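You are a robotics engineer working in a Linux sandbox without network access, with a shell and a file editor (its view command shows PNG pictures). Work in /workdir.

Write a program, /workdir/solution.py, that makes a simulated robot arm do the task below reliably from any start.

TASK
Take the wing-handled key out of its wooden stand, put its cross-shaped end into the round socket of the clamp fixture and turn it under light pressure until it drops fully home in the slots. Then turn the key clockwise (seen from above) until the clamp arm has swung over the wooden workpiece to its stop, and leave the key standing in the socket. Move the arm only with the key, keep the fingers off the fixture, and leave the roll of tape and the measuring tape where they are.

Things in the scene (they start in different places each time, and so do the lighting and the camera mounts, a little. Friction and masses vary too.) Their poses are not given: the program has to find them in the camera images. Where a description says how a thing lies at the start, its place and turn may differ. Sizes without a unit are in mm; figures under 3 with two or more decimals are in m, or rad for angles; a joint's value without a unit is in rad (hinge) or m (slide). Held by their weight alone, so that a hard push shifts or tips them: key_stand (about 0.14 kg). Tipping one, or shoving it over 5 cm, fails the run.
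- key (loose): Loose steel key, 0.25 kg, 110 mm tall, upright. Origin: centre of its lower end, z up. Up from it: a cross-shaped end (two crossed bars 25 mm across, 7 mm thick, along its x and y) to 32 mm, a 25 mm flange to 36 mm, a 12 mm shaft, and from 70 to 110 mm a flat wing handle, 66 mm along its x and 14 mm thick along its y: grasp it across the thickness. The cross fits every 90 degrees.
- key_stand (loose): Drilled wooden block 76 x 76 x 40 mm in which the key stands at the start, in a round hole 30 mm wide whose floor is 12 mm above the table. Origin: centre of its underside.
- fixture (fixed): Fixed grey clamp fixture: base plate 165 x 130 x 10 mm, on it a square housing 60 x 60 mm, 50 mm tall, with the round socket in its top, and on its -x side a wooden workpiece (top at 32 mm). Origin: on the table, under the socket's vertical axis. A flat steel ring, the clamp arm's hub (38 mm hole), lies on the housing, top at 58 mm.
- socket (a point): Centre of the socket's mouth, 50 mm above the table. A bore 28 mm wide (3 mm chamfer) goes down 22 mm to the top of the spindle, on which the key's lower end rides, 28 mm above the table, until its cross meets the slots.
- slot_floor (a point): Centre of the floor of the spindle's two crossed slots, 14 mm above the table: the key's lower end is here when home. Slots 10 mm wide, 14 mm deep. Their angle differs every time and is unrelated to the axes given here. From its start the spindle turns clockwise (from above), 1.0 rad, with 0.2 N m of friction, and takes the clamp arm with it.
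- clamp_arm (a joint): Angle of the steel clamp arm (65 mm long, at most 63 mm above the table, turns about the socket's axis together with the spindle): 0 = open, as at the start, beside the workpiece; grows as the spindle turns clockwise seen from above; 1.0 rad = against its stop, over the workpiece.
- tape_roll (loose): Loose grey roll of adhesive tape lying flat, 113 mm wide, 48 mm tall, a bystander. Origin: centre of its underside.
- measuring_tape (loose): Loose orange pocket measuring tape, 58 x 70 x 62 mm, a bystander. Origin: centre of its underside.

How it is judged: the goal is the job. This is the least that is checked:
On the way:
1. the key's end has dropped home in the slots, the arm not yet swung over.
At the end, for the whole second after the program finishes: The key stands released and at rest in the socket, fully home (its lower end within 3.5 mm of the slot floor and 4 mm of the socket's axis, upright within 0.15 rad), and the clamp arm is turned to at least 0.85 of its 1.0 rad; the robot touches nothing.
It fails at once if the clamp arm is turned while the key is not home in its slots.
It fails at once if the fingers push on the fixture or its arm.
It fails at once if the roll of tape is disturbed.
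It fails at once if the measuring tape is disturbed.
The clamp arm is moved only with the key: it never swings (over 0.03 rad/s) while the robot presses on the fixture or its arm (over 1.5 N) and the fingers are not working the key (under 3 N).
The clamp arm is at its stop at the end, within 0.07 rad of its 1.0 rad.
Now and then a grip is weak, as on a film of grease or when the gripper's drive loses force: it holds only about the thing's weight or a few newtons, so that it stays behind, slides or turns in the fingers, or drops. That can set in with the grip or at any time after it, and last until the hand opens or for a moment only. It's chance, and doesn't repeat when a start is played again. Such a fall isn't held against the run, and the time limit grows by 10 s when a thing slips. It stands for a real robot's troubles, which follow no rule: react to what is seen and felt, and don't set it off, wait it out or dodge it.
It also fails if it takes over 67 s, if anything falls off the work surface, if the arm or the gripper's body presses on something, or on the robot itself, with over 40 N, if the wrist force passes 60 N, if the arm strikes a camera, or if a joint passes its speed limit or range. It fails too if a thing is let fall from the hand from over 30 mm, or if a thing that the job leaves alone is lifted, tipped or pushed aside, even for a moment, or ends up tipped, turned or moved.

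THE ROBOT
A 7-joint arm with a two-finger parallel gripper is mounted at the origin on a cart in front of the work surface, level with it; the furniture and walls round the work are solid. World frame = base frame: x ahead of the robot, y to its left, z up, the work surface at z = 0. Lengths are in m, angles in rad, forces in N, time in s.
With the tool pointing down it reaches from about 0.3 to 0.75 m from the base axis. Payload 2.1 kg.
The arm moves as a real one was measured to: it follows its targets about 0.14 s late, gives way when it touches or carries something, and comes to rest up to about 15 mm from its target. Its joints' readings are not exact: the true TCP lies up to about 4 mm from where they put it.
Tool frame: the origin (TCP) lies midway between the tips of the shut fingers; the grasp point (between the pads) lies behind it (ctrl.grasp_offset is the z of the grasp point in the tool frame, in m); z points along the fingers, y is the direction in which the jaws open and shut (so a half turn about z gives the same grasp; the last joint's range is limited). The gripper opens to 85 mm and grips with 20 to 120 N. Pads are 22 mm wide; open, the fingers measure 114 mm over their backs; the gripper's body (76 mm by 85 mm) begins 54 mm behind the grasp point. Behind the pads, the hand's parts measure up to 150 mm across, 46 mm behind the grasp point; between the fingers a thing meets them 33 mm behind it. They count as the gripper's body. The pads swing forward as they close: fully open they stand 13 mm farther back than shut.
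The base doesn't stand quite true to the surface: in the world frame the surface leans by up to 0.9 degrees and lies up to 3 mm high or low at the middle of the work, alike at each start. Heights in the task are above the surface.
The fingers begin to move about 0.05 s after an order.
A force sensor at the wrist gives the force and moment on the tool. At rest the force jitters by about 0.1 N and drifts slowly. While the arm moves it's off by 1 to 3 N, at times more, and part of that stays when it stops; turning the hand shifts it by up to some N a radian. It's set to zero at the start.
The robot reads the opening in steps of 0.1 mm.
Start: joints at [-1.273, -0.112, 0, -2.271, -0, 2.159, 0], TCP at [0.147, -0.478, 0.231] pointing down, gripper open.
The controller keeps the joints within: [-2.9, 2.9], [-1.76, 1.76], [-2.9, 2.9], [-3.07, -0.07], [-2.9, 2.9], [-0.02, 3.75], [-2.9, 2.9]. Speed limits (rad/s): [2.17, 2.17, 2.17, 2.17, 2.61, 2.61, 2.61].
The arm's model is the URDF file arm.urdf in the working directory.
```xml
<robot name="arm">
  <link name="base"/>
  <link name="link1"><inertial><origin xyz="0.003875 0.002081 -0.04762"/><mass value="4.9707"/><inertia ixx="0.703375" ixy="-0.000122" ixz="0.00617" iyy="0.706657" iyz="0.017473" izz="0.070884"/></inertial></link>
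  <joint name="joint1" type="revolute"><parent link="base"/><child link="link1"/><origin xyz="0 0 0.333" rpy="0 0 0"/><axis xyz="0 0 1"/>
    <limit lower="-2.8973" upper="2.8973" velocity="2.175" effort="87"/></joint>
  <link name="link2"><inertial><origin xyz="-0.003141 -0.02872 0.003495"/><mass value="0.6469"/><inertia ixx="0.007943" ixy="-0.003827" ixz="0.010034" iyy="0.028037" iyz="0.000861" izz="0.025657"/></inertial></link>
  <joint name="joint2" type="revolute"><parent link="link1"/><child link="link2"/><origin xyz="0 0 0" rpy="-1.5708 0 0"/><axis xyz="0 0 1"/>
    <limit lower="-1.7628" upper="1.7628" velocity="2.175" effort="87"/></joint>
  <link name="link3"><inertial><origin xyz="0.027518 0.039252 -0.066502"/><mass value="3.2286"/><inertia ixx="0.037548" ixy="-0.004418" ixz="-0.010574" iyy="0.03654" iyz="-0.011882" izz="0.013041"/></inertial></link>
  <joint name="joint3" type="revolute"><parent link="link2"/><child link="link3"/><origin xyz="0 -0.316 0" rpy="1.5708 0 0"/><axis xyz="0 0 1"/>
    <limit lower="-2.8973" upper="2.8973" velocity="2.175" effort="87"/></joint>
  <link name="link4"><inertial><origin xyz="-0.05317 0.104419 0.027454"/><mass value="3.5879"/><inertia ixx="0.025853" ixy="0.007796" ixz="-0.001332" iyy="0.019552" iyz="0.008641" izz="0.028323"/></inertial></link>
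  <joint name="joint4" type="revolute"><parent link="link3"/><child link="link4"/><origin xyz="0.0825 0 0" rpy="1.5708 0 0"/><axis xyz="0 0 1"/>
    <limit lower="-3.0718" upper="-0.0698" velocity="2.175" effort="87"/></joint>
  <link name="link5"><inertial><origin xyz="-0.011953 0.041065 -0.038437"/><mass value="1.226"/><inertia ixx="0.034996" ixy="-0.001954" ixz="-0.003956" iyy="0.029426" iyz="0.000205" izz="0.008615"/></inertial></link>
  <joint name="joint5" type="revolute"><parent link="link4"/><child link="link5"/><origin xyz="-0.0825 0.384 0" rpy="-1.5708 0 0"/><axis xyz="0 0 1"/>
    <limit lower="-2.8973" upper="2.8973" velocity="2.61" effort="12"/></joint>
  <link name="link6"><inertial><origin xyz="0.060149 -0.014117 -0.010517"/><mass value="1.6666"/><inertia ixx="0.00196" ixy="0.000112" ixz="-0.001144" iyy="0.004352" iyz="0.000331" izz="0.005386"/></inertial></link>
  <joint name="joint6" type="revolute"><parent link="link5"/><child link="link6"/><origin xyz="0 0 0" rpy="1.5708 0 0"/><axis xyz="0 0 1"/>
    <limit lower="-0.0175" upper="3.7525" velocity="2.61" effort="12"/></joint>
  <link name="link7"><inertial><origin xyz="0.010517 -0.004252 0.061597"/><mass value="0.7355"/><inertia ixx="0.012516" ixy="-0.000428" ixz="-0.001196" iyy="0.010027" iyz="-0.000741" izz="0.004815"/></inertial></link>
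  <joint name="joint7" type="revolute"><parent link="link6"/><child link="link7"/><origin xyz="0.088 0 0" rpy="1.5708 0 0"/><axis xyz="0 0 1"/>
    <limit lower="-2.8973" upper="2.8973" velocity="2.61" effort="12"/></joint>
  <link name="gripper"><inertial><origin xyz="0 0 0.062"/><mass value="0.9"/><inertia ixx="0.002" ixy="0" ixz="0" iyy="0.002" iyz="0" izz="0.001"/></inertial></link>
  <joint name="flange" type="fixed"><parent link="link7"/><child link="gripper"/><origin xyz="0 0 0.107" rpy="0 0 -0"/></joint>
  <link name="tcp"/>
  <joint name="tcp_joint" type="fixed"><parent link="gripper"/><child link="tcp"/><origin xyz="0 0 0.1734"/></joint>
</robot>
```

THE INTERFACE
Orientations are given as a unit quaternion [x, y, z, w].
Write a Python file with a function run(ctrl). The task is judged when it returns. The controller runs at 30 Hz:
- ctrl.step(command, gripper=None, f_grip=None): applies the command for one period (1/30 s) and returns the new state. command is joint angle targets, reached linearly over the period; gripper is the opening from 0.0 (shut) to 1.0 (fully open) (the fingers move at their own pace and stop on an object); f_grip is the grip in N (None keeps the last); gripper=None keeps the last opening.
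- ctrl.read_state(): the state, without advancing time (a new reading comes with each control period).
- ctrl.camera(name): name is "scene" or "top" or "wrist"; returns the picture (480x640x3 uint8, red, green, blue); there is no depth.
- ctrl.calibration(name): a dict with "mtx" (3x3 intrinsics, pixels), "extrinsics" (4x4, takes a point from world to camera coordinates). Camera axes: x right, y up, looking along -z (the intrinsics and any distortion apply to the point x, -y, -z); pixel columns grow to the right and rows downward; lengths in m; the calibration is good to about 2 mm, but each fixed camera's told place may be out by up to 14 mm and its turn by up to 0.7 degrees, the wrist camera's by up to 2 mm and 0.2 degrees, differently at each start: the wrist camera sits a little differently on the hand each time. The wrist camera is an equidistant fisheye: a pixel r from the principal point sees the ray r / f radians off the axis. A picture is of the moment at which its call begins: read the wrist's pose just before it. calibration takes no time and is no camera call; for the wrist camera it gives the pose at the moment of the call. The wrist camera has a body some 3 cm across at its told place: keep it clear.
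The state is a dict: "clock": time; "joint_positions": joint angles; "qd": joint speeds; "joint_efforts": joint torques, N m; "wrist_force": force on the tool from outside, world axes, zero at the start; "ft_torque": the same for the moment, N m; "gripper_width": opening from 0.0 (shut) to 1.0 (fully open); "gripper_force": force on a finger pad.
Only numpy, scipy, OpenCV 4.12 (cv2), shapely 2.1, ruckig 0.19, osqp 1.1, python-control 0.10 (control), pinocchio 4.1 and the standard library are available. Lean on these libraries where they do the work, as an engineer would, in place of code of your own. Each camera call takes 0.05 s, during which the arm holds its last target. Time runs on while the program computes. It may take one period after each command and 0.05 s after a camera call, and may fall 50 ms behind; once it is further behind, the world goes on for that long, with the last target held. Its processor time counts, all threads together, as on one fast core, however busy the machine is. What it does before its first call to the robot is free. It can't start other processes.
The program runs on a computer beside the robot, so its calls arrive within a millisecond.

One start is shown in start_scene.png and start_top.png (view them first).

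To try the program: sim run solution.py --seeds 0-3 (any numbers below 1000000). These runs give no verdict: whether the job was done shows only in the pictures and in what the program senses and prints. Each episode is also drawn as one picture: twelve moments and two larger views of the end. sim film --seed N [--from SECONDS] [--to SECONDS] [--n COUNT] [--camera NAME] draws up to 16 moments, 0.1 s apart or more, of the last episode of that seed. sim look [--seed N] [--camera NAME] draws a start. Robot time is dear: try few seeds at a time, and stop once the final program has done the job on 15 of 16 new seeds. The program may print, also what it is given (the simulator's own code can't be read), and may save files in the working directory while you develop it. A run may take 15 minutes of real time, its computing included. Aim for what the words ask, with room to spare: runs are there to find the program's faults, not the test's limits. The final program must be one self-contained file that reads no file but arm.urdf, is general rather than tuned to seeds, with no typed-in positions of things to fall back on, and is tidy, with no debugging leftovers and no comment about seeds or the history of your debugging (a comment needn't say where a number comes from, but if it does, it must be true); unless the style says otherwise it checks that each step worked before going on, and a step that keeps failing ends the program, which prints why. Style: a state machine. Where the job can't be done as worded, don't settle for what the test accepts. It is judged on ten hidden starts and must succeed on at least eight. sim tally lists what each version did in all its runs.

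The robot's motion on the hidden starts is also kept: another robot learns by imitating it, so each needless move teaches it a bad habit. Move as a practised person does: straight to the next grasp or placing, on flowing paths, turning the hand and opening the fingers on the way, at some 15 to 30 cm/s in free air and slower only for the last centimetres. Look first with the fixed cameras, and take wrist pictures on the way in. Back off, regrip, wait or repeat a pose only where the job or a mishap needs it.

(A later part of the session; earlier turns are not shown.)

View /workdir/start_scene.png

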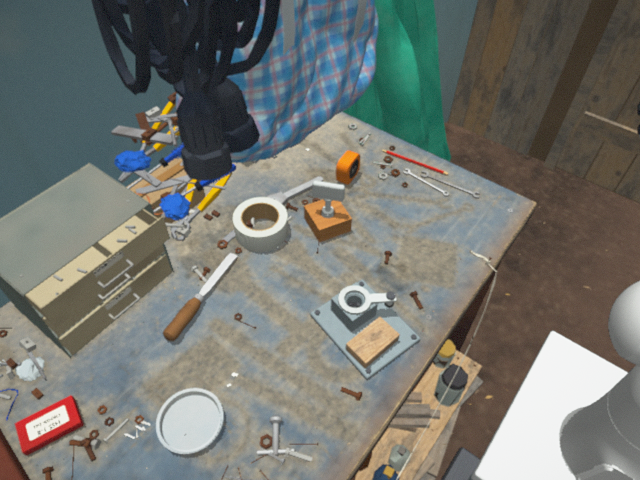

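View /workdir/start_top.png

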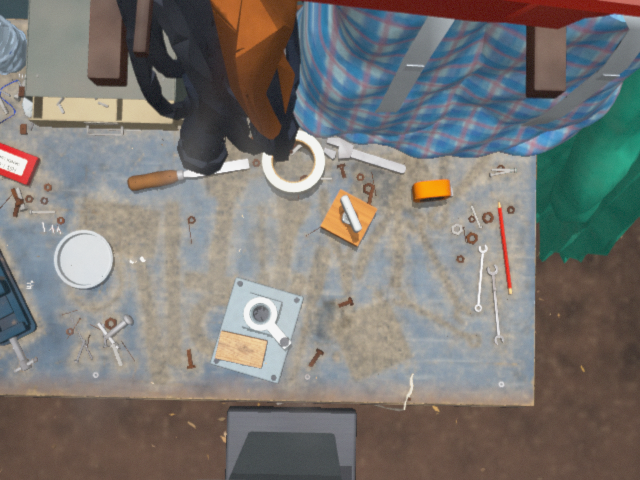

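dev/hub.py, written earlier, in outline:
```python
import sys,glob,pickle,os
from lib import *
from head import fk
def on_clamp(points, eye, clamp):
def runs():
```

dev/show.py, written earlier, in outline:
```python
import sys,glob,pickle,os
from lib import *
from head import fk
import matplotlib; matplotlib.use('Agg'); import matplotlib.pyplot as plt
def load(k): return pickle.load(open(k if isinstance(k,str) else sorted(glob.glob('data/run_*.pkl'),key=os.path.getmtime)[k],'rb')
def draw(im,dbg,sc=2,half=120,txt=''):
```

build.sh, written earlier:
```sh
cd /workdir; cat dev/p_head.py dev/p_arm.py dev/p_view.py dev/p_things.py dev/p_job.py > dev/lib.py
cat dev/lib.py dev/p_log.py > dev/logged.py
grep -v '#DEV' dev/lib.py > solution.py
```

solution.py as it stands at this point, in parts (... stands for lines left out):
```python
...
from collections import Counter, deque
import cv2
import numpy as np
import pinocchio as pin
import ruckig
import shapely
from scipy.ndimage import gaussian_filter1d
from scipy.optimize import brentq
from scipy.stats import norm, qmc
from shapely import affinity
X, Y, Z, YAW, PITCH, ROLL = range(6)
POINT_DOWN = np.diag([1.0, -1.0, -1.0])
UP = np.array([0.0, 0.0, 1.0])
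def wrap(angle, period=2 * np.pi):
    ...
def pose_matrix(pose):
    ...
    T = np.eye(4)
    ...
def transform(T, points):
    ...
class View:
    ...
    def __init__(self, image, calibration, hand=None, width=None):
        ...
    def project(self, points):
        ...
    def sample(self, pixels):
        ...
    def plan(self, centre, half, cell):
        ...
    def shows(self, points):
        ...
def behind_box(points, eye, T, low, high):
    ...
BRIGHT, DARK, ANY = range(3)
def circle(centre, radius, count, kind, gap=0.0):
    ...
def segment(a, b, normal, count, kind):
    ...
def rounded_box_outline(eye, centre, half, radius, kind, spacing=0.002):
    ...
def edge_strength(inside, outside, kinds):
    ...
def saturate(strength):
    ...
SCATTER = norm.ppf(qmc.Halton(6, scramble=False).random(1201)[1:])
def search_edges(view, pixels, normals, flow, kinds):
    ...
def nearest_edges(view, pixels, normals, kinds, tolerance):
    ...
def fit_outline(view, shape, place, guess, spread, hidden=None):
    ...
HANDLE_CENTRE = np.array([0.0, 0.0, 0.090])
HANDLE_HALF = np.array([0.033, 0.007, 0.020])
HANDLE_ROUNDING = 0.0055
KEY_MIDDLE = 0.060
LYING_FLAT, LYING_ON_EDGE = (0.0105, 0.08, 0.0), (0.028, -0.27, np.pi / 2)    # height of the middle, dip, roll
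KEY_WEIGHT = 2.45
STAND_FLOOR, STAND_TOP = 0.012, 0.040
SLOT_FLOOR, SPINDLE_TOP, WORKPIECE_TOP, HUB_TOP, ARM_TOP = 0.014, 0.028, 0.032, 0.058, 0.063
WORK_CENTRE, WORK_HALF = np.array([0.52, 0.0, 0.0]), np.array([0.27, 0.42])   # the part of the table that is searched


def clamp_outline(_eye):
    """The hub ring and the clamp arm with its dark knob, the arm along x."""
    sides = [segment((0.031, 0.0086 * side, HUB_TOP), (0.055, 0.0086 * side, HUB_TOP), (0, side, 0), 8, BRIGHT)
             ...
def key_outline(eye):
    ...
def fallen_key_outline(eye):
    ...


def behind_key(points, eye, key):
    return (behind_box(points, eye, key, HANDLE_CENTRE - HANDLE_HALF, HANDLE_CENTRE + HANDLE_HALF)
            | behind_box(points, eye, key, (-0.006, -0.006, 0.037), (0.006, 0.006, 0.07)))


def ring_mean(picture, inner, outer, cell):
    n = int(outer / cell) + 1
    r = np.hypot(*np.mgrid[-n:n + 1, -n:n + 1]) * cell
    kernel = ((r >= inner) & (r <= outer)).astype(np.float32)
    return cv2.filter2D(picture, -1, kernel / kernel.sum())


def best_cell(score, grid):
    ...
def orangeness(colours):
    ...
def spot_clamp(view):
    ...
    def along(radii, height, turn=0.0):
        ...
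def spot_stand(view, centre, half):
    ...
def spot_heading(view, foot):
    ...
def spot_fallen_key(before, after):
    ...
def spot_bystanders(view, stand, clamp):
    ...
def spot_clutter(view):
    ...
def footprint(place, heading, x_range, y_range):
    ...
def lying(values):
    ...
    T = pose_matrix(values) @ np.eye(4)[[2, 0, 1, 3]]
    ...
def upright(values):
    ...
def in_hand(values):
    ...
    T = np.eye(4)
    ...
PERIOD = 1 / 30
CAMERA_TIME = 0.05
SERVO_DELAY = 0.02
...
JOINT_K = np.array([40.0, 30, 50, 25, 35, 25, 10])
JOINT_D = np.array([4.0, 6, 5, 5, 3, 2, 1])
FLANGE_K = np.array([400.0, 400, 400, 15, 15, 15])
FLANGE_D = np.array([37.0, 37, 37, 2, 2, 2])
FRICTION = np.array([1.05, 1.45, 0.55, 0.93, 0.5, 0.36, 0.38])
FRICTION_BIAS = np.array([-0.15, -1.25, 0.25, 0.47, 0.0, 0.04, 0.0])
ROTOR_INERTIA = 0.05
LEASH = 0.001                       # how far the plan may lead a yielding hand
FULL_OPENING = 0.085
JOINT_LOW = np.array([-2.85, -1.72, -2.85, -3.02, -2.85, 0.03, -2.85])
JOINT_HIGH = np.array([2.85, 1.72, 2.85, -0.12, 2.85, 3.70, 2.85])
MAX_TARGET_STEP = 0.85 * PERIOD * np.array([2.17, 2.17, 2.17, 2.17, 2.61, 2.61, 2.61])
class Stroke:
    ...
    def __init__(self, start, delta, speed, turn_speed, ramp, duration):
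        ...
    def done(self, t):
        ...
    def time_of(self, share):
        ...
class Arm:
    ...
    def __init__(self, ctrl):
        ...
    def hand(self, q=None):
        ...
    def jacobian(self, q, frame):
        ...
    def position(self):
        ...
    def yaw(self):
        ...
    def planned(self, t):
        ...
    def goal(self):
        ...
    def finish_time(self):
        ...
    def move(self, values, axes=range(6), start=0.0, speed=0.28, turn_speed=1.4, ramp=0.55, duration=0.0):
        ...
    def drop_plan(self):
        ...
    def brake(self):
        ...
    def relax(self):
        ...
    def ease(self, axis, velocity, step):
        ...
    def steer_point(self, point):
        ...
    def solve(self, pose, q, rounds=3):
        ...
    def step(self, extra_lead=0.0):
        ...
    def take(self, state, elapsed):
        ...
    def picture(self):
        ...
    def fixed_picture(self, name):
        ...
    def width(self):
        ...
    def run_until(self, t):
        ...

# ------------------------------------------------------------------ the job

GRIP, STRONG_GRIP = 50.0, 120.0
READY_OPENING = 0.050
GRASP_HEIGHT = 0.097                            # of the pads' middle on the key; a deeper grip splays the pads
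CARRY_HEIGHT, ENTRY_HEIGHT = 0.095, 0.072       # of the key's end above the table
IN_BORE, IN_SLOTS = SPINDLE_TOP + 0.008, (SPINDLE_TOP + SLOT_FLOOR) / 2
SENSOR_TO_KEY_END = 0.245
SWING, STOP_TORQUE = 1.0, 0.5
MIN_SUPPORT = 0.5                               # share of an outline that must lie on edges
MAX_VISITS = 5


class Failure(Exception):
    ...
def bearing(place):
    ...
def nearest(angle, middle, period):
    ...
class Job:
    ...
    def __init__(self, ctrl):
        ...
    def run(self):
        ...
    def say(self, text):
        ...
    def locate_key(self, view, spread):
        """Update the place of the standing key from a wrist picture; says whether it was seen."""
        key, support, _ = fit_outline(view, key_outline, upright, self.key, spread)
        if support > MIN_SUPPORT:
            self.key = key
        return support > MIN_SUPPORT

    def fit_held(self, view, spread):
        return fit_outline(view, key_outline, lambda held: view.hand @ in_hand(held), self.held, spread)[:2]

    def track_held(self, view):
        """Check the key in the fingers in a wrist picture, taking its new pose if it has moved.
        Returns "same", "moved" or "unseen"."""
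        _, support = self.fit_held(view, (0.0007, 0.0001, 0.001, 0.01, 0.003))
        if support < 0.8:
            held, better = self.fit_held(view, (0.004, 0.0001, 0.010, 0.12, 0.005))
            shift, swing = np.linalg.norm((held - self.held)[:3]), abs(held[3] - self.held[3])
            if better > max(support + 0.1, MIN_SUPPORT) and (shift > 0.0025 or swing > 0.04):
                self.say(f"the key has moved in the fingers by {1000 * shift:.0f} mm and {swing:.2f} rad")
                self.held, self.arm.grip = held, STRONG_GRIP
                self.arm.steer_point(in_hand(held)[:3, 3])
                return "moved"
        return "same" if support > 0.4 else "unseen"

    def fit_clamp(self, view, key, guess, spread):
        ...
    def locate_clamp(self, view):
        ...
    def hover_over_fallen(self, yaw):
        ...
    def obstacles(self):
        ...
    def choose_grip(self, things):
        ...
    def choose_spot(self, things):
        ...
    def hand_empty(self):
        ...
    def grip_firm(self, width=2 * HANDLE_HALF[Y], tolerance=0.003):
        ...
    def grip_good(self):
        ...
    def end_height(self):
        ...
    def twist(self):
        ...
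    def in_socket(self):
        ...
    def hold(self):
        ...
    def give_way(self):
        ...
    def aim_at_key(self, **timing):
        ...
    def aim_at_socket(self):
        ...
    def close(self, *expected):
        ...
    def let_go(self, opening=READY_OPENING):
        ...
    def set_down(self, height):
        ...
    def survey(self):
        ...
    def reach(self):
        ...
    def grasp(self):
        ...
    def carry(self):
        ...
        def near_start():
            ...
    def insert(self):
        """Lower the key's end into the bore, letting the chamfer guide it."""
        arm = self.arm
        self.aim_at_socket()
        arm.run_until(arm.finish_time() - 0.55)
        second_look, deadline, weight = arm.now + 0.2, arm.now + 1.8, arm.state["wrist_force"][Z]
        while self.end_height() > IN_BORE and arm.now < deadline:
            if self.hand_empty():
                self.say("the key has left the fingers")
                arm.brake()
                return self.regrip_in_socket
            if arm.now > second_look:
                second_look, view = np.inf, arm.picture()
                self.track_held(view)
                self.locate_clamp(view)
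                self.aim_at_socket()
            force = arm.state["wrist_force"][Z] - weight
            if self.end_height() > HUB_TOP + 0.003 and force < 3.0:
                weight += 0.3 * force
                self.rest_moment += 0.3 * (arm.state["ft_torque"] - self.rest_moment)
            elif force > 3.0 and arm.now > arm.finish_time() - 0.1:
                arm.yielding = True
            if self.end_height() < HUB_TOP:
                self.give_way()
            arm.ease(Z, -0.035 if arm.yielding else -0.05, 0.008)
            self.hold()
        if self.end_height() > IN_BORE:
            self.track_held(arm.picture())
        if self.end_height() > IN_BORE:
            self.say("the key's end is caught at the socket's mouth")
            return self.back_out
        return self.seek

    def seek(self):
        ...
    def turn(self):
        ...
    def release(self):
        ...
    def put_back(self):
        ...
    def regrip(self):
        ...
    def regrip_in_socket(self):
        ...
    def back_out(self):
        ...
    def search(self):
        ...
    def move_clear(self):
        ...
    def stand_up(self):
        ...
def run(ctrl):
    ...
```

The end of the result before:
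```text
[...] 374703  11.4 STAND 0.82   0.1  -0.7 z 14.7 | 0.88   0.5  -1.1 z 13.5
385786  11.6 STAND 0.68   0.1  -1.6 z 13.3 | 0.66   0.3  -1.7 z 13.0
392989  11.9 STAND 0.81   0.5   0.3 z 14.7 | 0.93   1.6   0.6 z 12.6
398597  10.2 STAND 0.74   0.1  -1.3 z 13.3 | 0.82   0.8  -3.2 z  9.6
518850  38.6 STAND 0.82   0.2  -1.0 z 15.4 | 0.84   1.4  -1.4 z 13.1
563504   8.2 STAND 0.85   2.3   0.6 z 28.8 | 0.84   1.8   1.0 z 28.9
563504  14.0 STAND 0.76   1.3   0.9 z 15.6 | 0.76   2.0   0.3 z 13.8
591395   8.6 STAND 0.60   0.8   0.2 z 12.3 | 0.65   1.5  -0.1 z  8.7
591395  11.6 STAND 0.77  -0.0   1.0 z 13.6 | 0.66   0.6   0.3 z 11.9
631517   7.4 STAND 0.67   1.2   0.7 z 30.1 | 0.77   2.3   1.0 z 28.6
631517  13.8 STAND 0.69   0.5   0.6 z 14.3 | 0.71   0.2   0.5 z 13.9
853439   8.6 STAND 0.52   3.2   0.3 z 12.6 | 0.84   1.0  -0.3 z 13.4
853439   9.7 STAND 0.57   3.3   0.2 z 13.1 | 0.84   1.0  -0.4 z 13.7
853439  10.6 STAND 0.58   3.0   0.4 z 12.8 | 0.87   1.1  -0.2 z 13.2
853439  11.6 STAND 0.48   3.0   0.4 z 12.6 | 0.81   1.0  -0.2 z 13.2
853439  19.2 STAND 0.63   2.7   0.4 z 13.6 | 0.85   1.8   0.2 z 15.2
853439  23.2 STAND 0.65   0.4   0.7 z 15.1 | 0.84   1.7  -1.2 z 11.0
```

```bash
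cd /workdir && cat > dev/hub2.py <<'E'
from hub import *
Wz=(0.001, 0.0001, 0.012, 0.015, 0.005)
def bore(points,eye,clamp):
    o=points-clamp[:3]; return (o[:,Z]<.044)&(np.linalg.norm(o[:,:2],axis=1)<.02)
tot={}
for fn,d,clamp in runs():
    for f in d['fits']:
        if f[1]!='key_outline' or len(f[2])!=5 or not np.allclose(f[3],N): continue
        v,t=view(d,f[0])
        hh=(v.hand@in_hand(f[2]))[2,3]-clamp[2]
        if np.linalg.norm(v.hand[:2,3]-clamp[:2])>.03 or hh>.05: continue
        pl=lambda x:v.hand@in_hand(x); o=[]
        for name,hf in (('A',bore),('B',on_clamp)):
            hid=lambda p:hf(p,v.eye,clamp)
            for dz in (0,14,-14,7):
                g=f[2]+(0,0,dz*1e-3,0,0)
                a=fit_outline(v,key_outline,pl,g,N,hid);b=fit_outline(v,key_outline,pl,g,Wz,hid);dd=b[0]-g
                mv=a[1]<.8 and b[1]>max(a[1]+.1,.5) and (np.linalg.norm(dd[:3])>.0025 or abs(dd[3])>.04)
                o.append('%.2f %.2f z%5.1f %s'%(a[1],b[1],dd[2]*1e3,'M' if mv else ' ' if a[1]>.4 else 'u'))
        print(fn[-10:-4],'%5.1f h%3.0f'%(t,1e3*hh),' | '.join(o[:4]),' || ',' | '.join(o[4:]))
E
python3 dev/hub2.py
```

```text
560655  32.0 h 13 0.88 0.89 z  0.6   | 0.37 0.88 z-13.3 M | 0.27 0.88 z 14.5 M | 0.68 0.88 z -6.4 M  ||  0.91 0.88 z  0.6   | 0.14 0.88 z-13.3 M | 0.37 0.91 z 14.4 M | 0.32 0.91 z -6.4 M
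564752  33.2 h 15 0.86 0.86 z  0.1   | 0.42 0.86 z-13.8 M | 0.28 0.86 z 14.0 M | 0.58 0.86 z -6.9 M  ||  0.90 0.87 z  0.1   | 0.10 0.90 z-13.7 M | 0.19 0.90 z 14.0 M | 0.40 0.90 z -6.8 M
568229  31.9 h 16 0.94 0.94 z  0.4   | 0.35 0.94 z-13.5 M | 0.30 0.92 z 14.3 M | 0.60 0.94 z -6.6 M  ||  0.88 0.88 z  0.4   | 0.13 0.88 z-13.6 M | 0.33 0.85 z 14.3 M | 0.35 0.88 z -6.6 M
680979   9.0 h 14 0.81 0.81 z -0.0   | 0.28 0.82 z-13.9 M | 0.25 0.88 z 13.8 M | 0.22 0.81 z -7.0 M  ||  0.84 0.84 z  0.1   | 0.19 0.84 z-13.7 M | 0.10 0.84 z 14.0 M | 0.26 0.84 z -6.8 M
735857  35.1 h 16 0.82 0.80 z  0.4   | 0.24 0.80 z-13.5 M | 0.14 0.82 z 14.3 M | 0.34 0.80 z -6.6 M  ||  0.83 0.83 z  0.4   | 0.14 0.83 z-13.5 M | 0.04 0.86 z 14.2 M | 0.26 0.83 z -6.6 M
765762   7.9 h 42 0.21 0.86 z 26.2 M | 0.42 0.87 z 12.8 M | 0.26 0.45 z 29.6 u | 0.27 0.87 z 19.4 M  ||  0.19 0.74 z 28.0 M | 0.41 0.79 z 14.1 M | 0.26 0.37 z 30.3 u | 0.17 0.71 z 21.2 M
765762   9.4 h 16 0.86 0.86 z  0.0   | 0.23 0.86 z-13.9 M | 0.25 0.86 z 13.9 M | 0.43 0.86 z -6.9 M  ||  0.90 0.90 z  0.2   | 0.06 0.94 z-13.6 M | 0.18 0.87 z 14.1 M | 0.33 0.90 z -6.8 M
803669  10.1 h 17 0.70 0.69 z  0.5   | 0.33 0.69 z-13.5 M | 0.30 0.70 z 14.3 M | 0.50 0.69 z -6.5 M  ||  0.79 0.76 z  0.2   | 0.25 0.79 z-13.7 M | 0.11 0.80 z 14.1 M | 0.32 0.77 z -6.7 M
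840874   8.9 h 16 0.92 0.92 z -0.0   | 0.37 0.92 z-13.9 M | 0.27 0.94 z 13.9 M | 0.57 0.92 z -7.0 M  ||  0.87 0.87 z  0.1   | 0.14 0.87 z-13.9 M | 0.07 0.87 z 14.0 M | 0.31 0.87 z -6.9 M
840874  10.8 h 15 0.89 0.89 z -0.2   | 0.38 0.89 z-14.1 M | 0.21 0.89 z 13.8 M | 0.36 0.89 z -7.1 M  ||  0.86 0.86 z  0.0   | 0.12 0.89 z-13.9 M | 0.04 0.86 z 13.9 M | 0.40 0.86 z -6.9 M
863949   6.7 h 13 0.84 0.84 z  0.2   | 0.38 0.84 z-13.7 M | 0.30 0.84 z 14.1 M | 0.54 0.84 z -6.8 M  ||  0.96 0.96 z  0.2   | 0.28 0.96 z-13.7 M | 0.48 0.96 z 14.1 M | 0.25 0.96 z -6.8 M
863949   6.9 h 13 0.83 0.86 z  0.2   | 0.36 0.86 z-13.7 M | 0.44 0.84 z 14.1 M | 0.52 0.84 z -6.8 M  ||  0.96 0.96 z  0.2   | 0.34 0.96 z-13.7 M | 0.43 0.96 z 14.1 M | 0.21 0.92 z -6.7 M
893765  13.1 h 16 0.88 0.92 z  0.8   | 0.31 0.94 z-13.1 M | 0.24 0.91 z 14.6 M | 0.69 0.94 z -6.1 M  ||  0.97 0.97 z  0.6   | 0.23 0.94 z-13.3 M | 0.09 0.94 z 14.5 M | 0.36 0.97 z -6.4 M
369396   7.7 h 15 0.94 0.92 z  0.4   | 0.21 0.97 z-13.4 M | 0.31 0.92 z 14.3 M | 0.69 0.92 z -6.5 M  ||  0.97 0.97 z  0.4   | 0.13 0.97 z-13.5 M | 0.11 0.97 z 14.3 M | 0.31 0.97 z -6.5 M
372012   8.8 h 15 0.81 0.80 z  0.5   | 0.15 0.86 z-13.4 M | 0.28 0.81 z 14.4 M | 0.35 0.84 z -6.4 M  ||  0.83 0.87 z  0.5   | 0.06 0.87 z-13.4 M | 0.39 0.87 z 14.4 M | 0.26 0.87 z -6.4 M
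374703   8.5 h 13 0.84 0.87 z  0.4   | 0.39 0.87 z-13.5 M | 0.37 0.84 z 14.3 M | 0.56 0.89 z -6.5 M  ||  0.74 0.77 z  0.2   | 0.15 0.77 z-13.6 M | 0.42 0.74 z 14.1 M | 0.26 0.74 z -6.7 M
385786   8.9 h 13 0.87 0.85 z  0.3   | 0.36 0.85 z-13.7 M | 0.33 0.85 z 14.2 M | 0.62 0.85 z -6.7 M  ||  0.89 0.86 z  0.2   | 0.15 0.86 z-13.6 M | 0.42 0.85 z 14.1 M | 0.20 0.82 z -6.7 M
392989   9.1 h 15 0.91 0.92 z  0.3   | 0.41 0.94 z-13.6 M | 0.27 0.94 z 14.2 M | 0.69 0.92 z -6.7 M  ||  1.00 1.00 z  0.0   | 0.19 1.00 z-13.8 M | 0.41 1.00 z 13.9 M | 0.33 1.00 z -6.9 M
398597   7.4 h 12 0.78 0.78 z -0.6   | 0.31 0.75 z-14.6 M | 0.33 0.83 z 13.2 M | 0.38 0.82 z -7.6 M  ||  0.70 0.79 z -0.6   | 0.27 0.74 z-14.5 M | 0.33 0.79 z 13.3 M | 0.28 0.82 z -7.6 M
518850  35.9 h 14 0.85 0.86 z  0.3   | 0.29 0.89 z-13.5 M | 0.35 0.86 z 14.2 M | 0.70 0.86 z -6.6 M  ||  0.93 0.89 z  0.2   | 0.24 0.82 z-13.7 M | 0.37 0.89 z 14.0 M | 0.32 0.89 z -6.8 M
563504  11.1 h 15 0.86 0.84 z  0.3   | 0.27 0.84 z-13.6 M | 0.40 0.84 z 14.3 M | 0.38 0.84 z -6.6 M  ||  0.83 0.83 z  0.3   | 0.13 0.83 z-13.6 M | 0.44 0.83 z 14.2 M | 0.29 0.83 z -6.7 M
591395   7.5 h 15 0.91 0.89 z -0.2   | 0.24 0.89 z-14.1 M | 0.27 0.89 z 13.7 M | 0.41 0.88 z -7.2 M  ||  0.84 0.81 z -0.1   | 0.16 0.77 z-14.0 M | 0.14 0.81 z 13.8 M | 0.24 0.77 z -7.1 M
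591395   9.4 h 13 0.88 0.88 z -0.1   | 0.34 0.88 z-14.1 M | 0.42 0.88 z 13.8 M | 0.54 0.88 z -7.1 M  ||  0.79 0.82 z  0.1   | 0.25 0.82 z-13.8 M | 0.52 0.79 z 13.9 M | 0.19 0.82 z -6.9 M
631517   7.0 h 43 0.33 0.71 z 19.4 M | 0.54 0.69 z  5.6 M | 0.25 0.71 z 32.8 M | 0.33 0.71 z 12.5 M  ||  0.21 0.80 z 19.6 M | 0.47 0.79 z  5.7 M | 0.21 0.80 z 33.4 M | 0.12 0.78 z 12.6 M
631517  11.1 h 15 0.77 0.72 z  0.3   | 0.31 0.72 z-13.6 M | 0.23 0.78 z 14.2 M | 0.45 0.72 z -6.6 M  ||  0.68 0.71 z  0.3   | 0.18 0.68 z-13.6 M | 0.11 0.71 z 14.1 M | 0.32 0.68 z -6.7 M
853439   8.3 h 13 0.57 0.57 z  0.6   | 0.18 0.57 z-13.3 M | 0.12 0.57 z 14.6 M | 0.18 0.54 z -6.3 M  ||  0.77 0.83 z  0.6   | 0.03 0.80 z-13.3 M | 0.04 0.84 z 14.6 M | 0.22 0.77 z -6.3 M
853439   9.3 h 13 0.52 0.52 z  0.1   | 0.03 0.50 z-13.8 u | 0.05 0.53 z 14.0 M | 0.14 0.52 z -6.9 M  ||  0.73 0.81 z  0.2   | 0.03 0.74 z-13.7 M | 0.07 0.73 z 14.1 M | 0.26 0.77 z -6.7 M
853439  10.3 h 13 0.48 0.47 z  0.0   | 0.03 0.50 z-13.9 u | 0.11 0.50 z 14.0 u | 0.15 0.50 z -6.9 u  ||  0.73 0.74 z  0.1   | 0.03 0.81 z-13.8 M | 0.07 0.77 z 14.0 M | 0.22 0.81 z -6.9 M
853439  11.3 h 13 0.51 0.52 z  0.0   | 0.01 0.48 z-13.8 u | 0.11 0.54 z 13.9 M | 0.13 0.51 z -6.9 M  ||  0.77 0.77 z  0.2   | 0.06 0.74 z-13.7 M | 0.11 0.77 z 14.1 M | 0.26 0.77 z -6.8 M
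853439  20.3 h 13 0.60 0.58 z  0.1   | 0.05 0.60 z-13.8 M | 0.12 0.63 z 14.1 M | 0.21 0.62 z -6.8 M  ||  0.81 0.81 z  0.2   | 0.06 0.78 z-13.8 M | 0.14 0.77 z 14.1 M | 0.25 0.84 z -6.7 M
```

```bash
cd /workdir && cp solution.py dev/solution_v23.py && python3 - <<'E'
def sub(fn,a,b):
    s=open(fn).read(); assert s.count(a)==1,(fn,a,s.count(a)); open(fn,'w').write(s.replace(a,b))
sub('dev/p_things.py','''def ring_mean(''','''def in_bore(points, clamp):
    offsets = points - clamp[:3]
    return (offsets[..., Z] < BORE_TOP) & (np.linalg.norm(offsets[..., :2], axis=-1) < 0.02)


def lost_on_clamp(points, eye, clamp):
    """Which points of the key lie in the bore, or in line with the hub, whose steel looks the same as the key's."""
    offsets, sight = points - clamp[:3], eye - points
    radii = np.linalg.norm(offsets[:, :2] + sight[:, :2] * (HUB_TOP - offsets[:, 2:]) / sight[:, 2:], axis=1)
    return in_bore(points, clamp) | ((radii > 0.018) & (radii < 0.032))


def ring_mean(''')
sub('dev/p_things.py','SLOT_FLOOR, SPINDLE_TOP, WORKPIECE_TOP, HUB_TOP, ARM_TOP = 0.014, 0.028, 0.032, 0.058, 0.063',
 'SLOT_FLOOR, SPINDLE_TOP, WORKPIECE_TOP, BORE_TOP, HUB_TOP, ARM_TOP = 0.014, 0.028, 0.032, 0.045, 0.058, 0.063')
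sub('dev/p_job.py','''fit_outline(view, key_outline, upright, self.key, spread)''','''fit_outline(view, key_outline, upright, self.key, spread,
                                      lambda p: lost_on_clamp(p, view.eye, self.clamp))''')
sub('dev/p_job.py','''    def fit_held(self, view, spread):
        return fit_outline(view, key_outline, lambda held: view.hand @ in_hand(held), self.held, spread)[:2]
''','''    def held_in_bore(self, view):
        return in_bore((view.hand @ in_hand(self.held))[:3, 3], self.clamp)

    def fit_held(self, view, spread):
        hidden = (lambda p: lost_on_clamp(p, view.eye, self.clamp)) if self.held_in_bore(view) else None
        return fit_outline(view, key_outline, lambda held: view.hand @ in_hand(held), self.held, spread, hidden)[:2]
''')
sub('dev/p_job.py','''            held, better = self.fit_held(view, (0.004, 0.0001, 0.010, 0.12, 0.005))
''','''            sideways, tilt = (0.001, 0.015) if self.held_in_bore(view) else (0.004, 0.12)
            held, better = self.fit_held(view, (sideways, 0.0001, 0.011, tilt, 0.005))
''')
sub('dev/p_job.py','''        """Lower the key's end into the bore, letting the chamfer guide it."""''','''        """Lower the key's end into the bore, letting the chamfer guide it; if it sticks, twist it and press harder."""''')
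sub('dev/p_job.py','''            arm.ease(Z, -0.035 if arm.yielding else -0.05, 0.008)
            self.hold()
''','''            arm.ease(Z, -0.035 if arm.yielding else -0.05, 0.008)
            height = self.end_height()
            self.hold()
            stuck = arm.yielding and height - self.end_height() < 0.0005
            arm.ease(YAW, 0.55 if stuck else 0.0, 0.15)
            arm.lift = np.clip(arm.lift + (-0.6 if stuck else 0.6), KEY_WEIGHT - 5.0, KEY_WEIGHT)
        arm.lift = KEY_WEIGHT
''')
sub('dev/p_job.py','IN_BORE, IN_SLOTS = SPINDLE_TOP + 0.008','ENTERED, IN_SLOTS = SPINDLE_TOP + 0.008')
s=open('dev/p_job.py').read().replace('IN_BORE','ENTERED'); open('dev/p_job.py','w').write(s)
E
sh dev/build.sh; awk 'length>120' solution.py; diff dev/solution_v23.py solution.py
(cat dev/lib.py; echo 'INJ=("none",0,0,0,(0.002,0.001))'; cat dev/p_inj.py dev/p_log.py) > dev/injD.py
(cat dev/lib.py; echo 'INJ=("none",0,0,0,(-0.002,-0.0015))'; cat dev/p_inj.py dev/p_log.py) > dev/injE.py
sim run dev/injD.py --seeds 1008; sim run dev/injE.py --seeds 1008
```

```text
217c217
< SLOT_FLOOR, SPINDLE_TOP, WORKPIECE_TOP, HUB_TOP, ARM_TOP = 0.014, 0.028, 0.032, 0.058, 0.063
---
> SLOT_FLOOR, SPINDLE_TOP, WORKPIECE_TOP, BORE_TOP, HUB_TOP, ARM_TOP = 0.014, 0.028, 0.032, 0.045, 0.058, 0.063
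253a254,265
> def in_bore(points, clamp):
>     offsets = points - clamp[:3]
>     return (offsets[..., Z] < BORE_TOP) & (np.linalg.norm(offsets[..., :2], axis=-1) < 0.02)
> 
> 
> def lost_on_clamp(points, eye, clamp):
>     """Which points of the key lie in the bore, or in line with the hub, whose steel looks the same as the key's."""
>     offsets, sight = points - clamp[:3], eye - points
>     radii = np.linalg.norm(offsets[:, :2] + sight[:, :2] * (HUB_TOP - offsets[:, 2:]) / sight[:, 2:], axis=1)
>     return in_bore(points, clamp) | ((radii > 0.018) & (radii < 0.032))
> 
> 
575c587
< IN_BORE, IN_SLOTS = SPINDLE_TOP + 0.008, (SPINDLE_TOP + SLOT_FLOOR) / 2
---
> ENTERED, IN_SLOTS = SPINDLE_TOP + 0.008, (SPINDLE_TOP + SLOT_FLOOR) / 2
637c649,650
<         key, support, _ = fit_outline(view, key_outline, upright, self.key, spread)
---
>         key, support, _ = fit_outline(view, key_outline, upright, self.key, spread,
>                                       lambda p: lost_on_clamp(p, view.eye, self.clamp))
641a655,657
>     def held_in_bore(self, view):
>         return in_bore((view.hand @ in_hand(self.held))[:3, 3], self.clamp)
> 
643c659,660
<         return fit_outline(view, key_outline, lambda held: view.hand @ in_hand(held), self.held, spread)[:2]
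---
>         hidden = (lambda p: lost_on_clamp(p, view.eye, self.clamp)) if self.held_in_bore(view) else None
>         return fit_outline(view, key_outline, lambda held: view.hand @ in_hand(held), self.held, spread, hidden)[:2]
650c667,668
<             held, better = self.fit_held(view, (0.004, 0.0001, 0.010, 0.12, 0.005))
---
>             sideways, tilt = (0.001, 0.015) if self.held_in_bore(view) else (0.004, 0.12)
>             held, better = self.fit_held(view, (sideways, 0.0001, 0.011, tilt, 0.005))
903c921
<         """Lower the key's end into the bore, letting the chamfer guide it."""
---
>         """Lower the key's end into the bore, letting the chamfer guide it; if it sticks, twist it and press harder."""
908c926
<         while self.end_height() > IN_BORE and arm.now < deadline:
---
>         while self.end_height() > ENTERED and arm.now < deadline:
926a945
>             height = self.end_height()
928c947,951
<         if self.end_height() > IN_BORE:
---
>             stuck = arm.yielding and height - self.end_height() < 0.0005
>             arm.ease(YAW, 0.55 if stuck else 0.0, 0.15)
>             arm.lift = np.clip(arm.lift + (-0.6 if stuck else 0.6), KEY_WEIGHT - 5.0, KEY_WEIGHT)
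>         arm.lift = KEY_WEIGHT
>         if self.end_height() > ENTERED:
930c953
<         if self.end_height() > IN_BORE:
---
>         if self.end_height() > ENTERED:
1052c1075
<         if self.track_held(view) == "moved" and self.end_height() < IN_BORE:
---
>         if self.track_held(view) == "moved" and self.end_height() < ENTERED:
seed 1008: ran (16.67 s, 0.09 s of it while the program computed)
  peaks (forces smoothed over 0.04 s; joint_speed as a share of its limit): {'wrist_N': 9.44, 'joint_speed': 0.38}
  printed:
      0.0 s  survey
      0.1 s  reach
       key [ 0.4187 -0.1455  0.0174 -0.8893] 0.9285714285714286 [0.0002 0.0001 0.0009 0.0044] [ 0.0007 -0.0015  0.0054  0.0183]
       key [ 0.419  -0.146   0.0172 -0.8901] 0.837037037037037 [0.0001 0.0002 0.0006 0.0039] [ 0.0003 -0.0005 -0.0002 -0.0008]
      2.4 s  grasp
       grasp [-0.0002  0.0006 -0.0115  0.      0.    ] [ 0.0002  0.0006 -0.0113 -0.0013 -0.0034] 0.8850574712643678
      3.2 s  carry
       held [-0.      0.      0.0001 -0.0004 -0.0001] 0.9310344827586207
       held [ 0.     -0.      0.0002 -0.0015 -0.0002] 0.9195402298850575
       held [ 0.0001 -0.      0.0002 -0.0004 -0.0006] 0.9310344827586207
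       held [ 0.0001 -0.      0.0002 -0.0006 -0.0004] 0.9310344827586207
       held [ 0.0001 -0.      0.0002 -0.0001 -0.0005] 0.6666666666666666
            [ 0.0002  0.      0.0004 -0.     -0.0006] 0.6436781609195402
       clamp [0.4622 0.1528 0.0031 4.5877] 0.8053097345132744 [0.0002 0.0002 0.001  0.0055] [-0.0014 -0.0002 -0.0021  0.0045]
      5.2 s  insert
       held [ 0.0001  0.      0.0002 -0.0004 -0.0011] 0.7701149425287356
            [ 0.0001  0.      0.0003 -0.0005 -0.0015] 0.7931034482758621
       clamp [0.4625 0.1529 0.0024 4.5912] 0.7346938775510204 [0.0002 0.0002 0.0009 0.0053] [-0.0018 -0.0009 -0.0007  0.0035]
       held [ 0.     -0.      0.0002 -0.0004 -0.001 ] 0.8045977011494253
      7.1 s  the key's end is caught at the socket's mouth
      7.1 s  back_out
       held [ 0.0002 -0.      0.0004  0.0002 -0.0006] 0.7931034482758621
            [ 0.0002 -0.      0.0007 -0.0001 -0.0007] 0.8068181818181818
       clamp [0.4636 0.1528 0.0017 4.5833] 0.7570093457943925 [0.0002 0.0002 0.0009 0.0052] [-0.0009 -0.0011 -0.0007 -0.0079]
      8.5 s  insert
       held [ 0.0002 -0.      0.0004  0.0008 -0.0006] 0.896551724137931
       clamp [0.4636 0.1527 0.0018 4.5817] 0.7422680412371134 [0.0002 0.0002 0.0009 0.0052] [-0.     -0.0001  0.0001 -0.0016]
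      9.3 s  seek
       seek 0.02866045288420536 1.310747570554057 0.014781708948838814
       held [ 0.0001 -0.      0.0004 -0.0011 -0.    ] 0.6896551724137931
            [-0.0001 -0.      0.0011 -0.0002  0.0006] 0.6551724137931034
     12.5 s  turn
       turn 1.0521314403180386 1.1333726836959668
     14.3 s  release
       key [0.4638 0.1528 0.0172 0.8101] 0.8194444444444444 [0.0008 0.0006 0.0019 0.0064] [-0.0003  0.0006  0.0007  0.0622]
        [0.4636 0.1524 0.0027 3.5787] 0.7870370370370371 [0.0002 0.0002 0.0008 0.005 ]
     15.4 s  clamp arm at 1.00 rad, key's end 15 mm above the table
     15.4 s  done: the key stands home in the socket and the clamp arm is at its stop
    /workdir/data/run_218139814.pkl
seed 1008 drawn, picture: /workdir/pics/film_84_1008.png
1 run
seed 1008: ran (12.68 s, 0.08 s of it while the program computed)
  peaks (forces smoothed over 0.04 s; joint_speed as a share of its limit): {'wrist_N': 9.62, 'joint_speed': 0.38}
  printed:
      0.0 s  survey
      0.1 s  reach
       key [ 0.4187 -0.1455  0.0173 -0.8892] 0.9206349206349206 [0.0002 0.0001 0.0009 0.0044] [ 0.0007 -0.0015  0.0053  0.0184]
       key [ 0.419  -0.146   0.0172 -0.8897] 0.8518518518518519 [0.0001 0.0002 0.0006 0.004 ] [ 0.0003 -0.0005 -0.0002 -0.0005]
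      2.4 s  grasp
       grasp [-0.0002  0.0006 -0.0115  0.      0.    ] [ 0.0002  0.0006 -0.0113 -0.0014 -0.0035] 0.9080459770114943
      3.2 s  carry
       held [-0.      0.      0.0001 -0.0004 -0.0001] 0.9195402298850575
       held [ 0.     -0.      0.0001 -0.0018 -0.0002] 0.9195402298850575
       held [ 0.0001 -0.      0.0001 -0.0002 -0.0006] 0.9080459770114943
       held [ 0.0001 -0.      0.0002 -0.0006 -0.0004] 0.9540229885057471
       held [ 0.0001 -0.      0.0002  0.     -0.0006] 0.6666666666666666
            [ 0.0002  0.      0.0004 -0.0001 -0.0007] 0.6436781609195402
       clamp [0.4622 0.1528 0.0034 4.5873] 0.8053097345132744 [0.0002 0.0002 0.001  0.0056] [-0.0014 -0.0002 -0.0018  0.0041]
      5.2 s  insert
       held [ 0.0001  0.      0.0001 -0.0001 -0.0009] 0.7471264367816092
            [-0.007   0.      0.0012 -0.081  -0.0014] 0.6097560975609756
       clamp [0.4624 0.1528 0.0018 4.5915] 0.7701149425287356 [0.0002 0.0002 0.001  0.0059] [ 0.0021  0.0015 -0.0016  0.0042]
      6.2 s  seek
       seek 0.028808594114097547 0.7917349288415803 0.014767959339581695
       held [ 0.     -0.      0.0004 -0.0004 -0.0004] 0.7575757575757576
            [ 0.0001  0.      0.0007 -0.0017 -0.0003] 0.71875
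      8.5 s  turn
       turn 1.0511433457126527 1.1306057459899632
     10.3 s  release
       key [ 0.4636  0.152   0.0152 -0.7807] 0.8108108108108109 [0.0005 0.0008 0.0017 0.0065] [ 0.0001  0.0002 -0.0014  0.0419]
        [0.4624 0.1529 0.0012 3.5935] 0.7297297297297297 [0.0002 0.0002 0.0009 0.0054]
     11.4 s  clamp arm at 1.00 rad, key's end 13 mm above the table
     11.4 s  done: the key stands home in the socket and the clamp arm is at its stop
    /workdir/data/run_218182124.pkl
seed 1008 drawn, picture: /workdir/pics/film_85_1008.png
1 run
```

```bash
cd /workdir && python3 dev/show.py 218139814 5.2 7.3; python3 - <<'E'
import sys; sys.path.insert(0,'dev')
from show import *
np.set_printoptions(precision=2,suppress=True,linewidth=200)
for r in ('218139814','218182124'):
  d=load('data/run_%s.pkl'%r);print(r)
  for l in d['log']:
    s=l[1]
    if 5.6<s['clock']<(7.1 if r.endswith('14') else 6.3):
        h=fk(s['joint_positions']);P=transform(h,l[4])
        print('%.2f'%s['clock'],1e3*(P-(.4624,.1528,.002)),'plan',1e3*(l[3][:3]-P),'yaw %.2f'%np.arctan2(h[1,0],h[0,0]),'F',s['wrist_force'],'Fm',np.array([-s['ft_torque'][1],s['ft_torque'][0]])/.245,'Mz %.2f'%s['ft_torque'][2],'lift %.1f'%l[5])
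E
```

```text
218139814
5.62 [ 1.73  0.68 55.5 ] plan [0.18 0.34 1.6 ] yaw -0.48 F [ 0.11 -0.8  -1.9 ] Fm [-0.27 -0.25] Mz 0.00 lift 2.5
5.66 [ 2.11  0.81 54.23] plan [-0.15  0.24  1.2 ] yaw -0.48 F [-0.53 -0.11 -2.38] Fm [-0.18 -0.23] Mz 0.00 lift 2.5
5.69 [ 2.45  0.93 53.08] plan [-0.44  0.14  0.69] yaw -0.48 F [-0.94  0.02 -1.69] Fm [-0.12 -0.21] Mz -0.00 lift 2.5
5.72 [ 2.69  1.   51.94] plan [-0.64  0.07  0.16] yaw -0.48 F [-0.29 -0.25 -1.5 ] Fm [-0.04 -0.21] Mz -0.00 lift 2.5
5.76 [ 2.78  1.03 50.71] plan [-0.73  0.05 -0.28] yaw -0.48 F [-0.01  0.33 -1.97] Fm [-0.08 -0.2 ] Mz 0.00 lift 2.5
5.79 [ 3.13  1.15 49.89] plan [-1.08 -0.07 -1.12] yaw -0.48 F [-2.55 -0.99  7.99] Fm [-2.8  -0.62] Mz -0.01 lift 2.5
5.83 [ 3.91  1.4  50.04] plan [-1.91 -0.34 -2.55] yaw -0.48 F [-1.69 -0.25  4.36] Fm [-1.34 -0.38] Mz 0.01 lift 2.5
5.86 [ 4.51  1.59 50.2 ] plan [-1.79 -0.58 -2.32] yaw -0.48 F [-1.57 -0.34  3.73] Fm [-1.23 -0.39] Mz 0.00 lift 1.9
5.89 [ 4.8   1.69 50.26] plan [-1.49 -0.73 -2.23] yaw -0.48 F [-1.2   0.11  2.91] Fm [-0.91 -0.41] Mz -0.03 lift 1.2
5.92 [ 4.85  1.7  50.24] plan [-1.23 -0.8  -2.15] yaw -0.47 F [-1.82 -0.06  3.39] Fm [-0.67 -0.8 ] Mz -0.04 lift 0.7
5.96 [ 4.96  1.73 50.22] plan [-1.24 -0.93 -2.14] yaw -0.45 F [-1.15 -0.81  3.76] Fm [-0.46 -0.85] Mz -0.03 lift 0.1
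5.99 [ 5.13  1.77 50.19] plan [-1.26 -1.08 -2.14] yaw -0.43 F [-0.87 -1.1   4.97] Fm [-0.32 -0.98] Mz -0.02 lift -0.5
6.03 [ 5.3   1.83 50.17] plan [-1.24 -1.2  -2.15] yaw -0.41 F [-1.16 -1.17  5.58] Fm [-0.3 -0.9] Mz -0.01 lift -1.1
6.06 [ 5.46  1.86 50.14] plan [-1.21 -1.17 -2.14] yaw -0.39 F [-1.25 -0.44  5.75] Fm [-0.3  -0.94] Mz -0.01 lift -1.8
6.09 [ 5.61  1.91 50.13] plan [-1.19 -1.2  -2.15] yaw -0.37 F [-0.86 -0.24  5.96] Fm [-0.26 -0.92] Mz -0.01 lift -2.4
6.12 [ 5.76  1.95 50.12] plan [-1.18 -1.18 -2.15] yaw -0.35 F [-1.32 -0.99  7.18] Fm [-0.19 -0.98] Mz -0.01 lift -2.5
6.16 [ 5.89  1.98 50.1 ] plan [-1.15 -1.19 -2.15] yaw -0.33 F [-0.24 -1.04  7.11] Fm [-0.21 -0.95] Mz -0.01 lift -2.5
6.19 [ 6.01  2.02 50.1 ] plan [-1.15 -1.2  -2.16] yaw -0.31 F [-0.69 -0.47  6.57] Fm [-0.16 -0.92] Mz -0.01 lift -2.5
6.22 [ 6.15  2.06 50.1 ] plan [-1.14 -1.19 -2.17] yaw -0.29 F [-0.16 -0.23  7.5 ] Fm [-0.1  -0.91] Mz -0.01 lift -2.5
6.26 [ 6.26  2.09 50.1 ] plan [-1.12 -1.17 -2.16] yaw -0.27 F [-1.02 -0.02  7.3 ] Fm [-0.15 -0.83] Mz -0.01 lift -2.5
6.29 [ 6.37  2.12 50.1 ] plan [-1.12 -1.17 -2.17] yaw -0.25 F [-0.8  -0.96  7.05] Fm [-0.16 -0.87] Mz -0.01 lift -2.5
6.33 [ 6.51  2.16 50.11] plan [-1.14 -1.18 -2.17] yaw -0.24 F [-0.94 -1.41  7.39] Fm [-0.33 -0.87] Mz -0.00 lift -2.5
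6.36 [ 6.68  2.22 50.11] plan [-1.2  -1.19 -2.17] yaw -0.22 F [-1.24 -0.44  7.69] Fm [-0.57 -0.92] Mz -0.01 lift -2.5
6.39 [ 6.86  2.27 50.12] plan [-1.23 -1.2  -2.17] yaw -0.20 F [-2.15 -0.41  7.92] Fm [-1.28 -1.27] Mz -0.01 lift -2.5
6.42 [ 6.96  2.3  50.12] plan [-1.22 -1.2  -2.17] yaw -0.18 F [-1.42 -0.67  8.18] Fm [-1.76 -1.49] Mz -0.02 lift -2.5
6.46 [ 6.98  2.31 50.12] plan [-1.18 -1.18 -2.17] yaw -0.16 F [-1.56 -0.87  8.18] Fm [-1.88 -1.49] Mz -0.01 lift -2.5
6.49 [ 6.99  2.3  50.12] plan [-1.2  -1.17 -2.16] yaw -0.14 F [-1.23 -0.02  7.48] Fm [-2.  -1.6] Mz -0.02 lift -2.5
6.53 [ 7.    2.3  50.11] plan [-1.21 -1.17 -2.16] yaw -0.13 F [-1.99 -0.19  8.04] Fm [-2.14 -1.65] Mz -0.01 lift -2.5
6.56 [ 7.02  2.31 50.12] plan [-1.22 -1.17 -2.17] yaw -0.11 F [-1.89 -0.19  8.05] Fm [-2.24 -1.67] Mz -0.02 lift -2.5
6.59 [ 7.04  2.32 50.12] plan [-1.23 -1.17 -2.17] yaw -0.09 F [-1.82 -0.09  8.55] Fm [-2.34 -1.65] Mz -0.02 lift -2.5
6.62 [ 7.07  2.31 50.13] plan [-1.24 -1.16 -2.17] yaw -0.07 F [-1.53 -0.38  8.8 ] Fm [-2.38 -1.66] Mz -0.01 lift -2.5
6.66 [ 7.08  2.32 50.13] plan [-1.23 -1.16 -2.17] yaw -0.05 F [-1.63 -0.91  7.8 ] Fm [-2.4  -1.71] Mz -0.02 lift -2.5
6.69 [ 7.1   2.32 50.13] plan [-1.23 -1.16 -2.17] yaw -0.03 F [-1.4  -1.76  8.2 ] Fm [-2.37 -1.75] Mz -0.03 lift -2.5
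6.72 [ 7.11  2.32 50.12] plan [-1.22 -1.16 -2.16] yaw -0.02 F [-2.11 -2.44  8.64] Fm [-2.38 -1.65] Mz -0.02 lift -2.5
6.76 [ 7.13  2.34 50.12] plan [-1.23 -1.17 -2.16] yaw 0.00 F [-2.22 -0.78  8.6 ] Fm [-2.32 -1.58] Mz -0.02 lift -2.5
6.79 [ 7.15  2.34 50.13] plan [-1.24 -1.16 -2.17] yaw 0.02 F [-2.08 -0.47  8.76] Fm [-2.26 -1.56] Mz -0.01 lift -2.5
6.83 [ 7.16  2.35 50.12] plan [-1.23 -1.16 -2.16] yaw 0.04 F [-2.   -0.36  8.63] Fm [-2.1  -1.58] Mz -0.02 lift -2.5
6.86 [ 7.17  2.35 50.12] plan [-1.23 -1.16 -2.17] yaw 0.06 F [-1.41 -0.23  7.49] Fm [-1.95 -1.52] Mz -0.02 lift -2.5
6.89 [ 7.19  2.37 50.13] plan [-1.23 -1.17 -2.17] yaw 0.08 F [-1.43 -0.7   7.45] Fm [-1.81 -1.44] Mz -0.01 lift -2.5
6.92 [ 7.21  2.36 50.12] plan [-1.22 -1.16 -2.16] yaw 0.09 F [-0.9  -0.28  7.34] Fm [-1.63 -1.3 ] Mz -0.01 lift -2.5
6.96 [ 7.22  2.37 50.12] plan [-1.22 -1.17 -2.16] yaw 0.11 F [-0.03 -0.37  7.4 ] Fm [-1.45 -1.28] Mz -0.01 lift -2.5
6.99 [ 7.24  2.38 50.11] plan [-1.22 -1.18 -2.16] yaw 0.13 F [-0.56 -0.45  7.35] Fm [-1.26 -1.16] Mz -0.01 lift -2.5
7.03 [ 7.26  2.39 50.12] plan [-1.22 -1.18 -2.17] yaw 0.15 F [-1.29  0.4   7.77] Fm [-1.01 -1.13] Mz -0.01 lift 2.5
218182124
5.62 [-2.4  -1.43 55.78] plan [ 0.26 -0.07  1.31] yaw -0.48 F [-0.3  -0.18 -2.67] Fm [-0.19 -0.24] Mz 0.01 lift 2.5
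5.65 [-1.97 -1.3  54.48] plan [-0.13 -0.21  0.95] yaw -0.48 F [-0.33 -0.05 -1.68] Fm [-0.11 -0.2 ] Mz 0.00 lift 2.5
5.68 [-1.66 -1.19 53.24] plan [-0.41 -0.33  0.51] yaw -0.48 F [-0.52 -0.02 -2.12] Fm [-0.09 -0.21] Mz -0.00 lift 2.5
5.72 [-1.48 -1.13 51.99] plan [-0.57 -0.39  0.09] yaw -0.48 F [-0.76 -0.25 -1.45] Fm [-0.05 -0.21] Mz -0.00 lift 2.5
5.75 [-1.45 -1.12 50.66] plan [-0.6  -0.4  -0.23] yaw -0.48 F [-0.24  0.19 -2.17] Fm [-0.1 -0.2] Mz 0.00 lift 2.5
5.78 [-0.97 -0.98 49.84] plan [-1.08 -0.53 -1.09] yaw -0.48 F [-1.8  -0.31  5.93] Fm [-2.87 -0.31] Mz -0.00 lift 2.5
5.82 [-0.47 -0.83 49.49] plan [-1.63 -0.69 -2.04] yaw -0.48 F [-0.14 -0.03 -0.79] Fm [0.08 0.32] Mz -0.02 lift 2.5
5.85 [-0.35 -0.8  48.64] plan [-1.17 -0.71 -1.32] yaw -0.48 F [-0.38 -0.21 -1.76] Fm [ 0.15 -0.38] Mz 0.01 lift 1.9
5.88 [-0.49 -0.84 47.49] plan [-0.87 -0.65 -1.02] yaw -0.48 F [ 0.21 -0.22 -1.38] Fm [ 0.64 -0.45] Mz -0.01 lift 2.5
5.92 [-0.45 -0.84 46.32] plan [-0.84 -0.68 -1.  ] yaw -0.48 F [-0.72  0.08 -1.5 ] Fm [ 0.61 -0.34] Mz 0.01 lift 2.5
5.95 [-0.32 -0.79 45.18] plan [-0.87 -0.75 -1.02] yaw -0.48 F [-0.03 -0.65 -1.44] Fm [ 0.28 -0.36] Mz 0.00 lift 2.5
5.98 [-0.25 -0.77 44.01] plan [-0.86 -0.79 -1.  ] yaw -0.48 F [-0.5  -0.28 -1.37] Fm [ 0.14 -0.23] Mz 0.00 lift 2.5
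6.02 [-0.23 -0.75 42.8 ] plan [-0.85 -0.83 -0.96] yaw -0.48 F [-0.66 -0.63 -1.5 ] Fm [ 0.1  -0.34] Mz -0.00 lift 2.5
6.05 [-0.21 -0.76 41.56] plan [-0.83 -0.83 -0.88] yaw -0.48 F [-0.56 -0.07 -2.39] Fm [ 0.02 -0.26] Mz -0.00 lift 2.5
6.08 [-0.19 -0.74 40.31] plan [-0.85 -0.85 -0.8 ] yaw -0.48 F [-0.45  0.05 -2.  ] Fm [-0.02 -0.28] Mz 0.00 lift 2.5
6.12 [-0.17 -0.74 39.05] plan [-0.86 -0.85 -0.71] yaw -0.48 F [-0.72 -0.08 -1.39] Fm [ 0.01 -0.27] Mz -0.00 lift 2.5
6.15 [-0.18 -0.75 37.77] plan [-0.85 -0.85 -0.6 ] yaw -0.48 F [ 0.09 -0.52 -1.94] Fm [-0.02 -0.28] Mz -0.00 lift 2.5
6.18 [-0.18 -0.75 36.5 ] plan [-0.84 -0.85 -0.49] yaw -0.48 F [ 0.16 -0.43 -2.52] Fm [ 0.01 -0.26] Mz 0.00 lift 2.5
6.22 [-0.17 -0.74 35.25] plan [-0.85 -0.86 -0.4 ] yaw -0.48 F [ 0.07 -0.01 -2.37] Fm [ 0.03 -0.27] Mz 0.01 lift 2.5
6.25 [-0.18 -0.75 34.  ] plan [-0.84 -0.85 -0.49] yaw -0.48 F [-0.79  0.43 -1.95] Fm [-0.   -0.28] Mz 0.00 lift 2.5
6.28 [-0.17 -0.75 32.75] plan [-0.86 -0.85 -0.57] yaw -0.48 F [-0.47 -0.16 -1.84] Fm [-0.03 -0.28] Mz -0.00 lift 2.5
```

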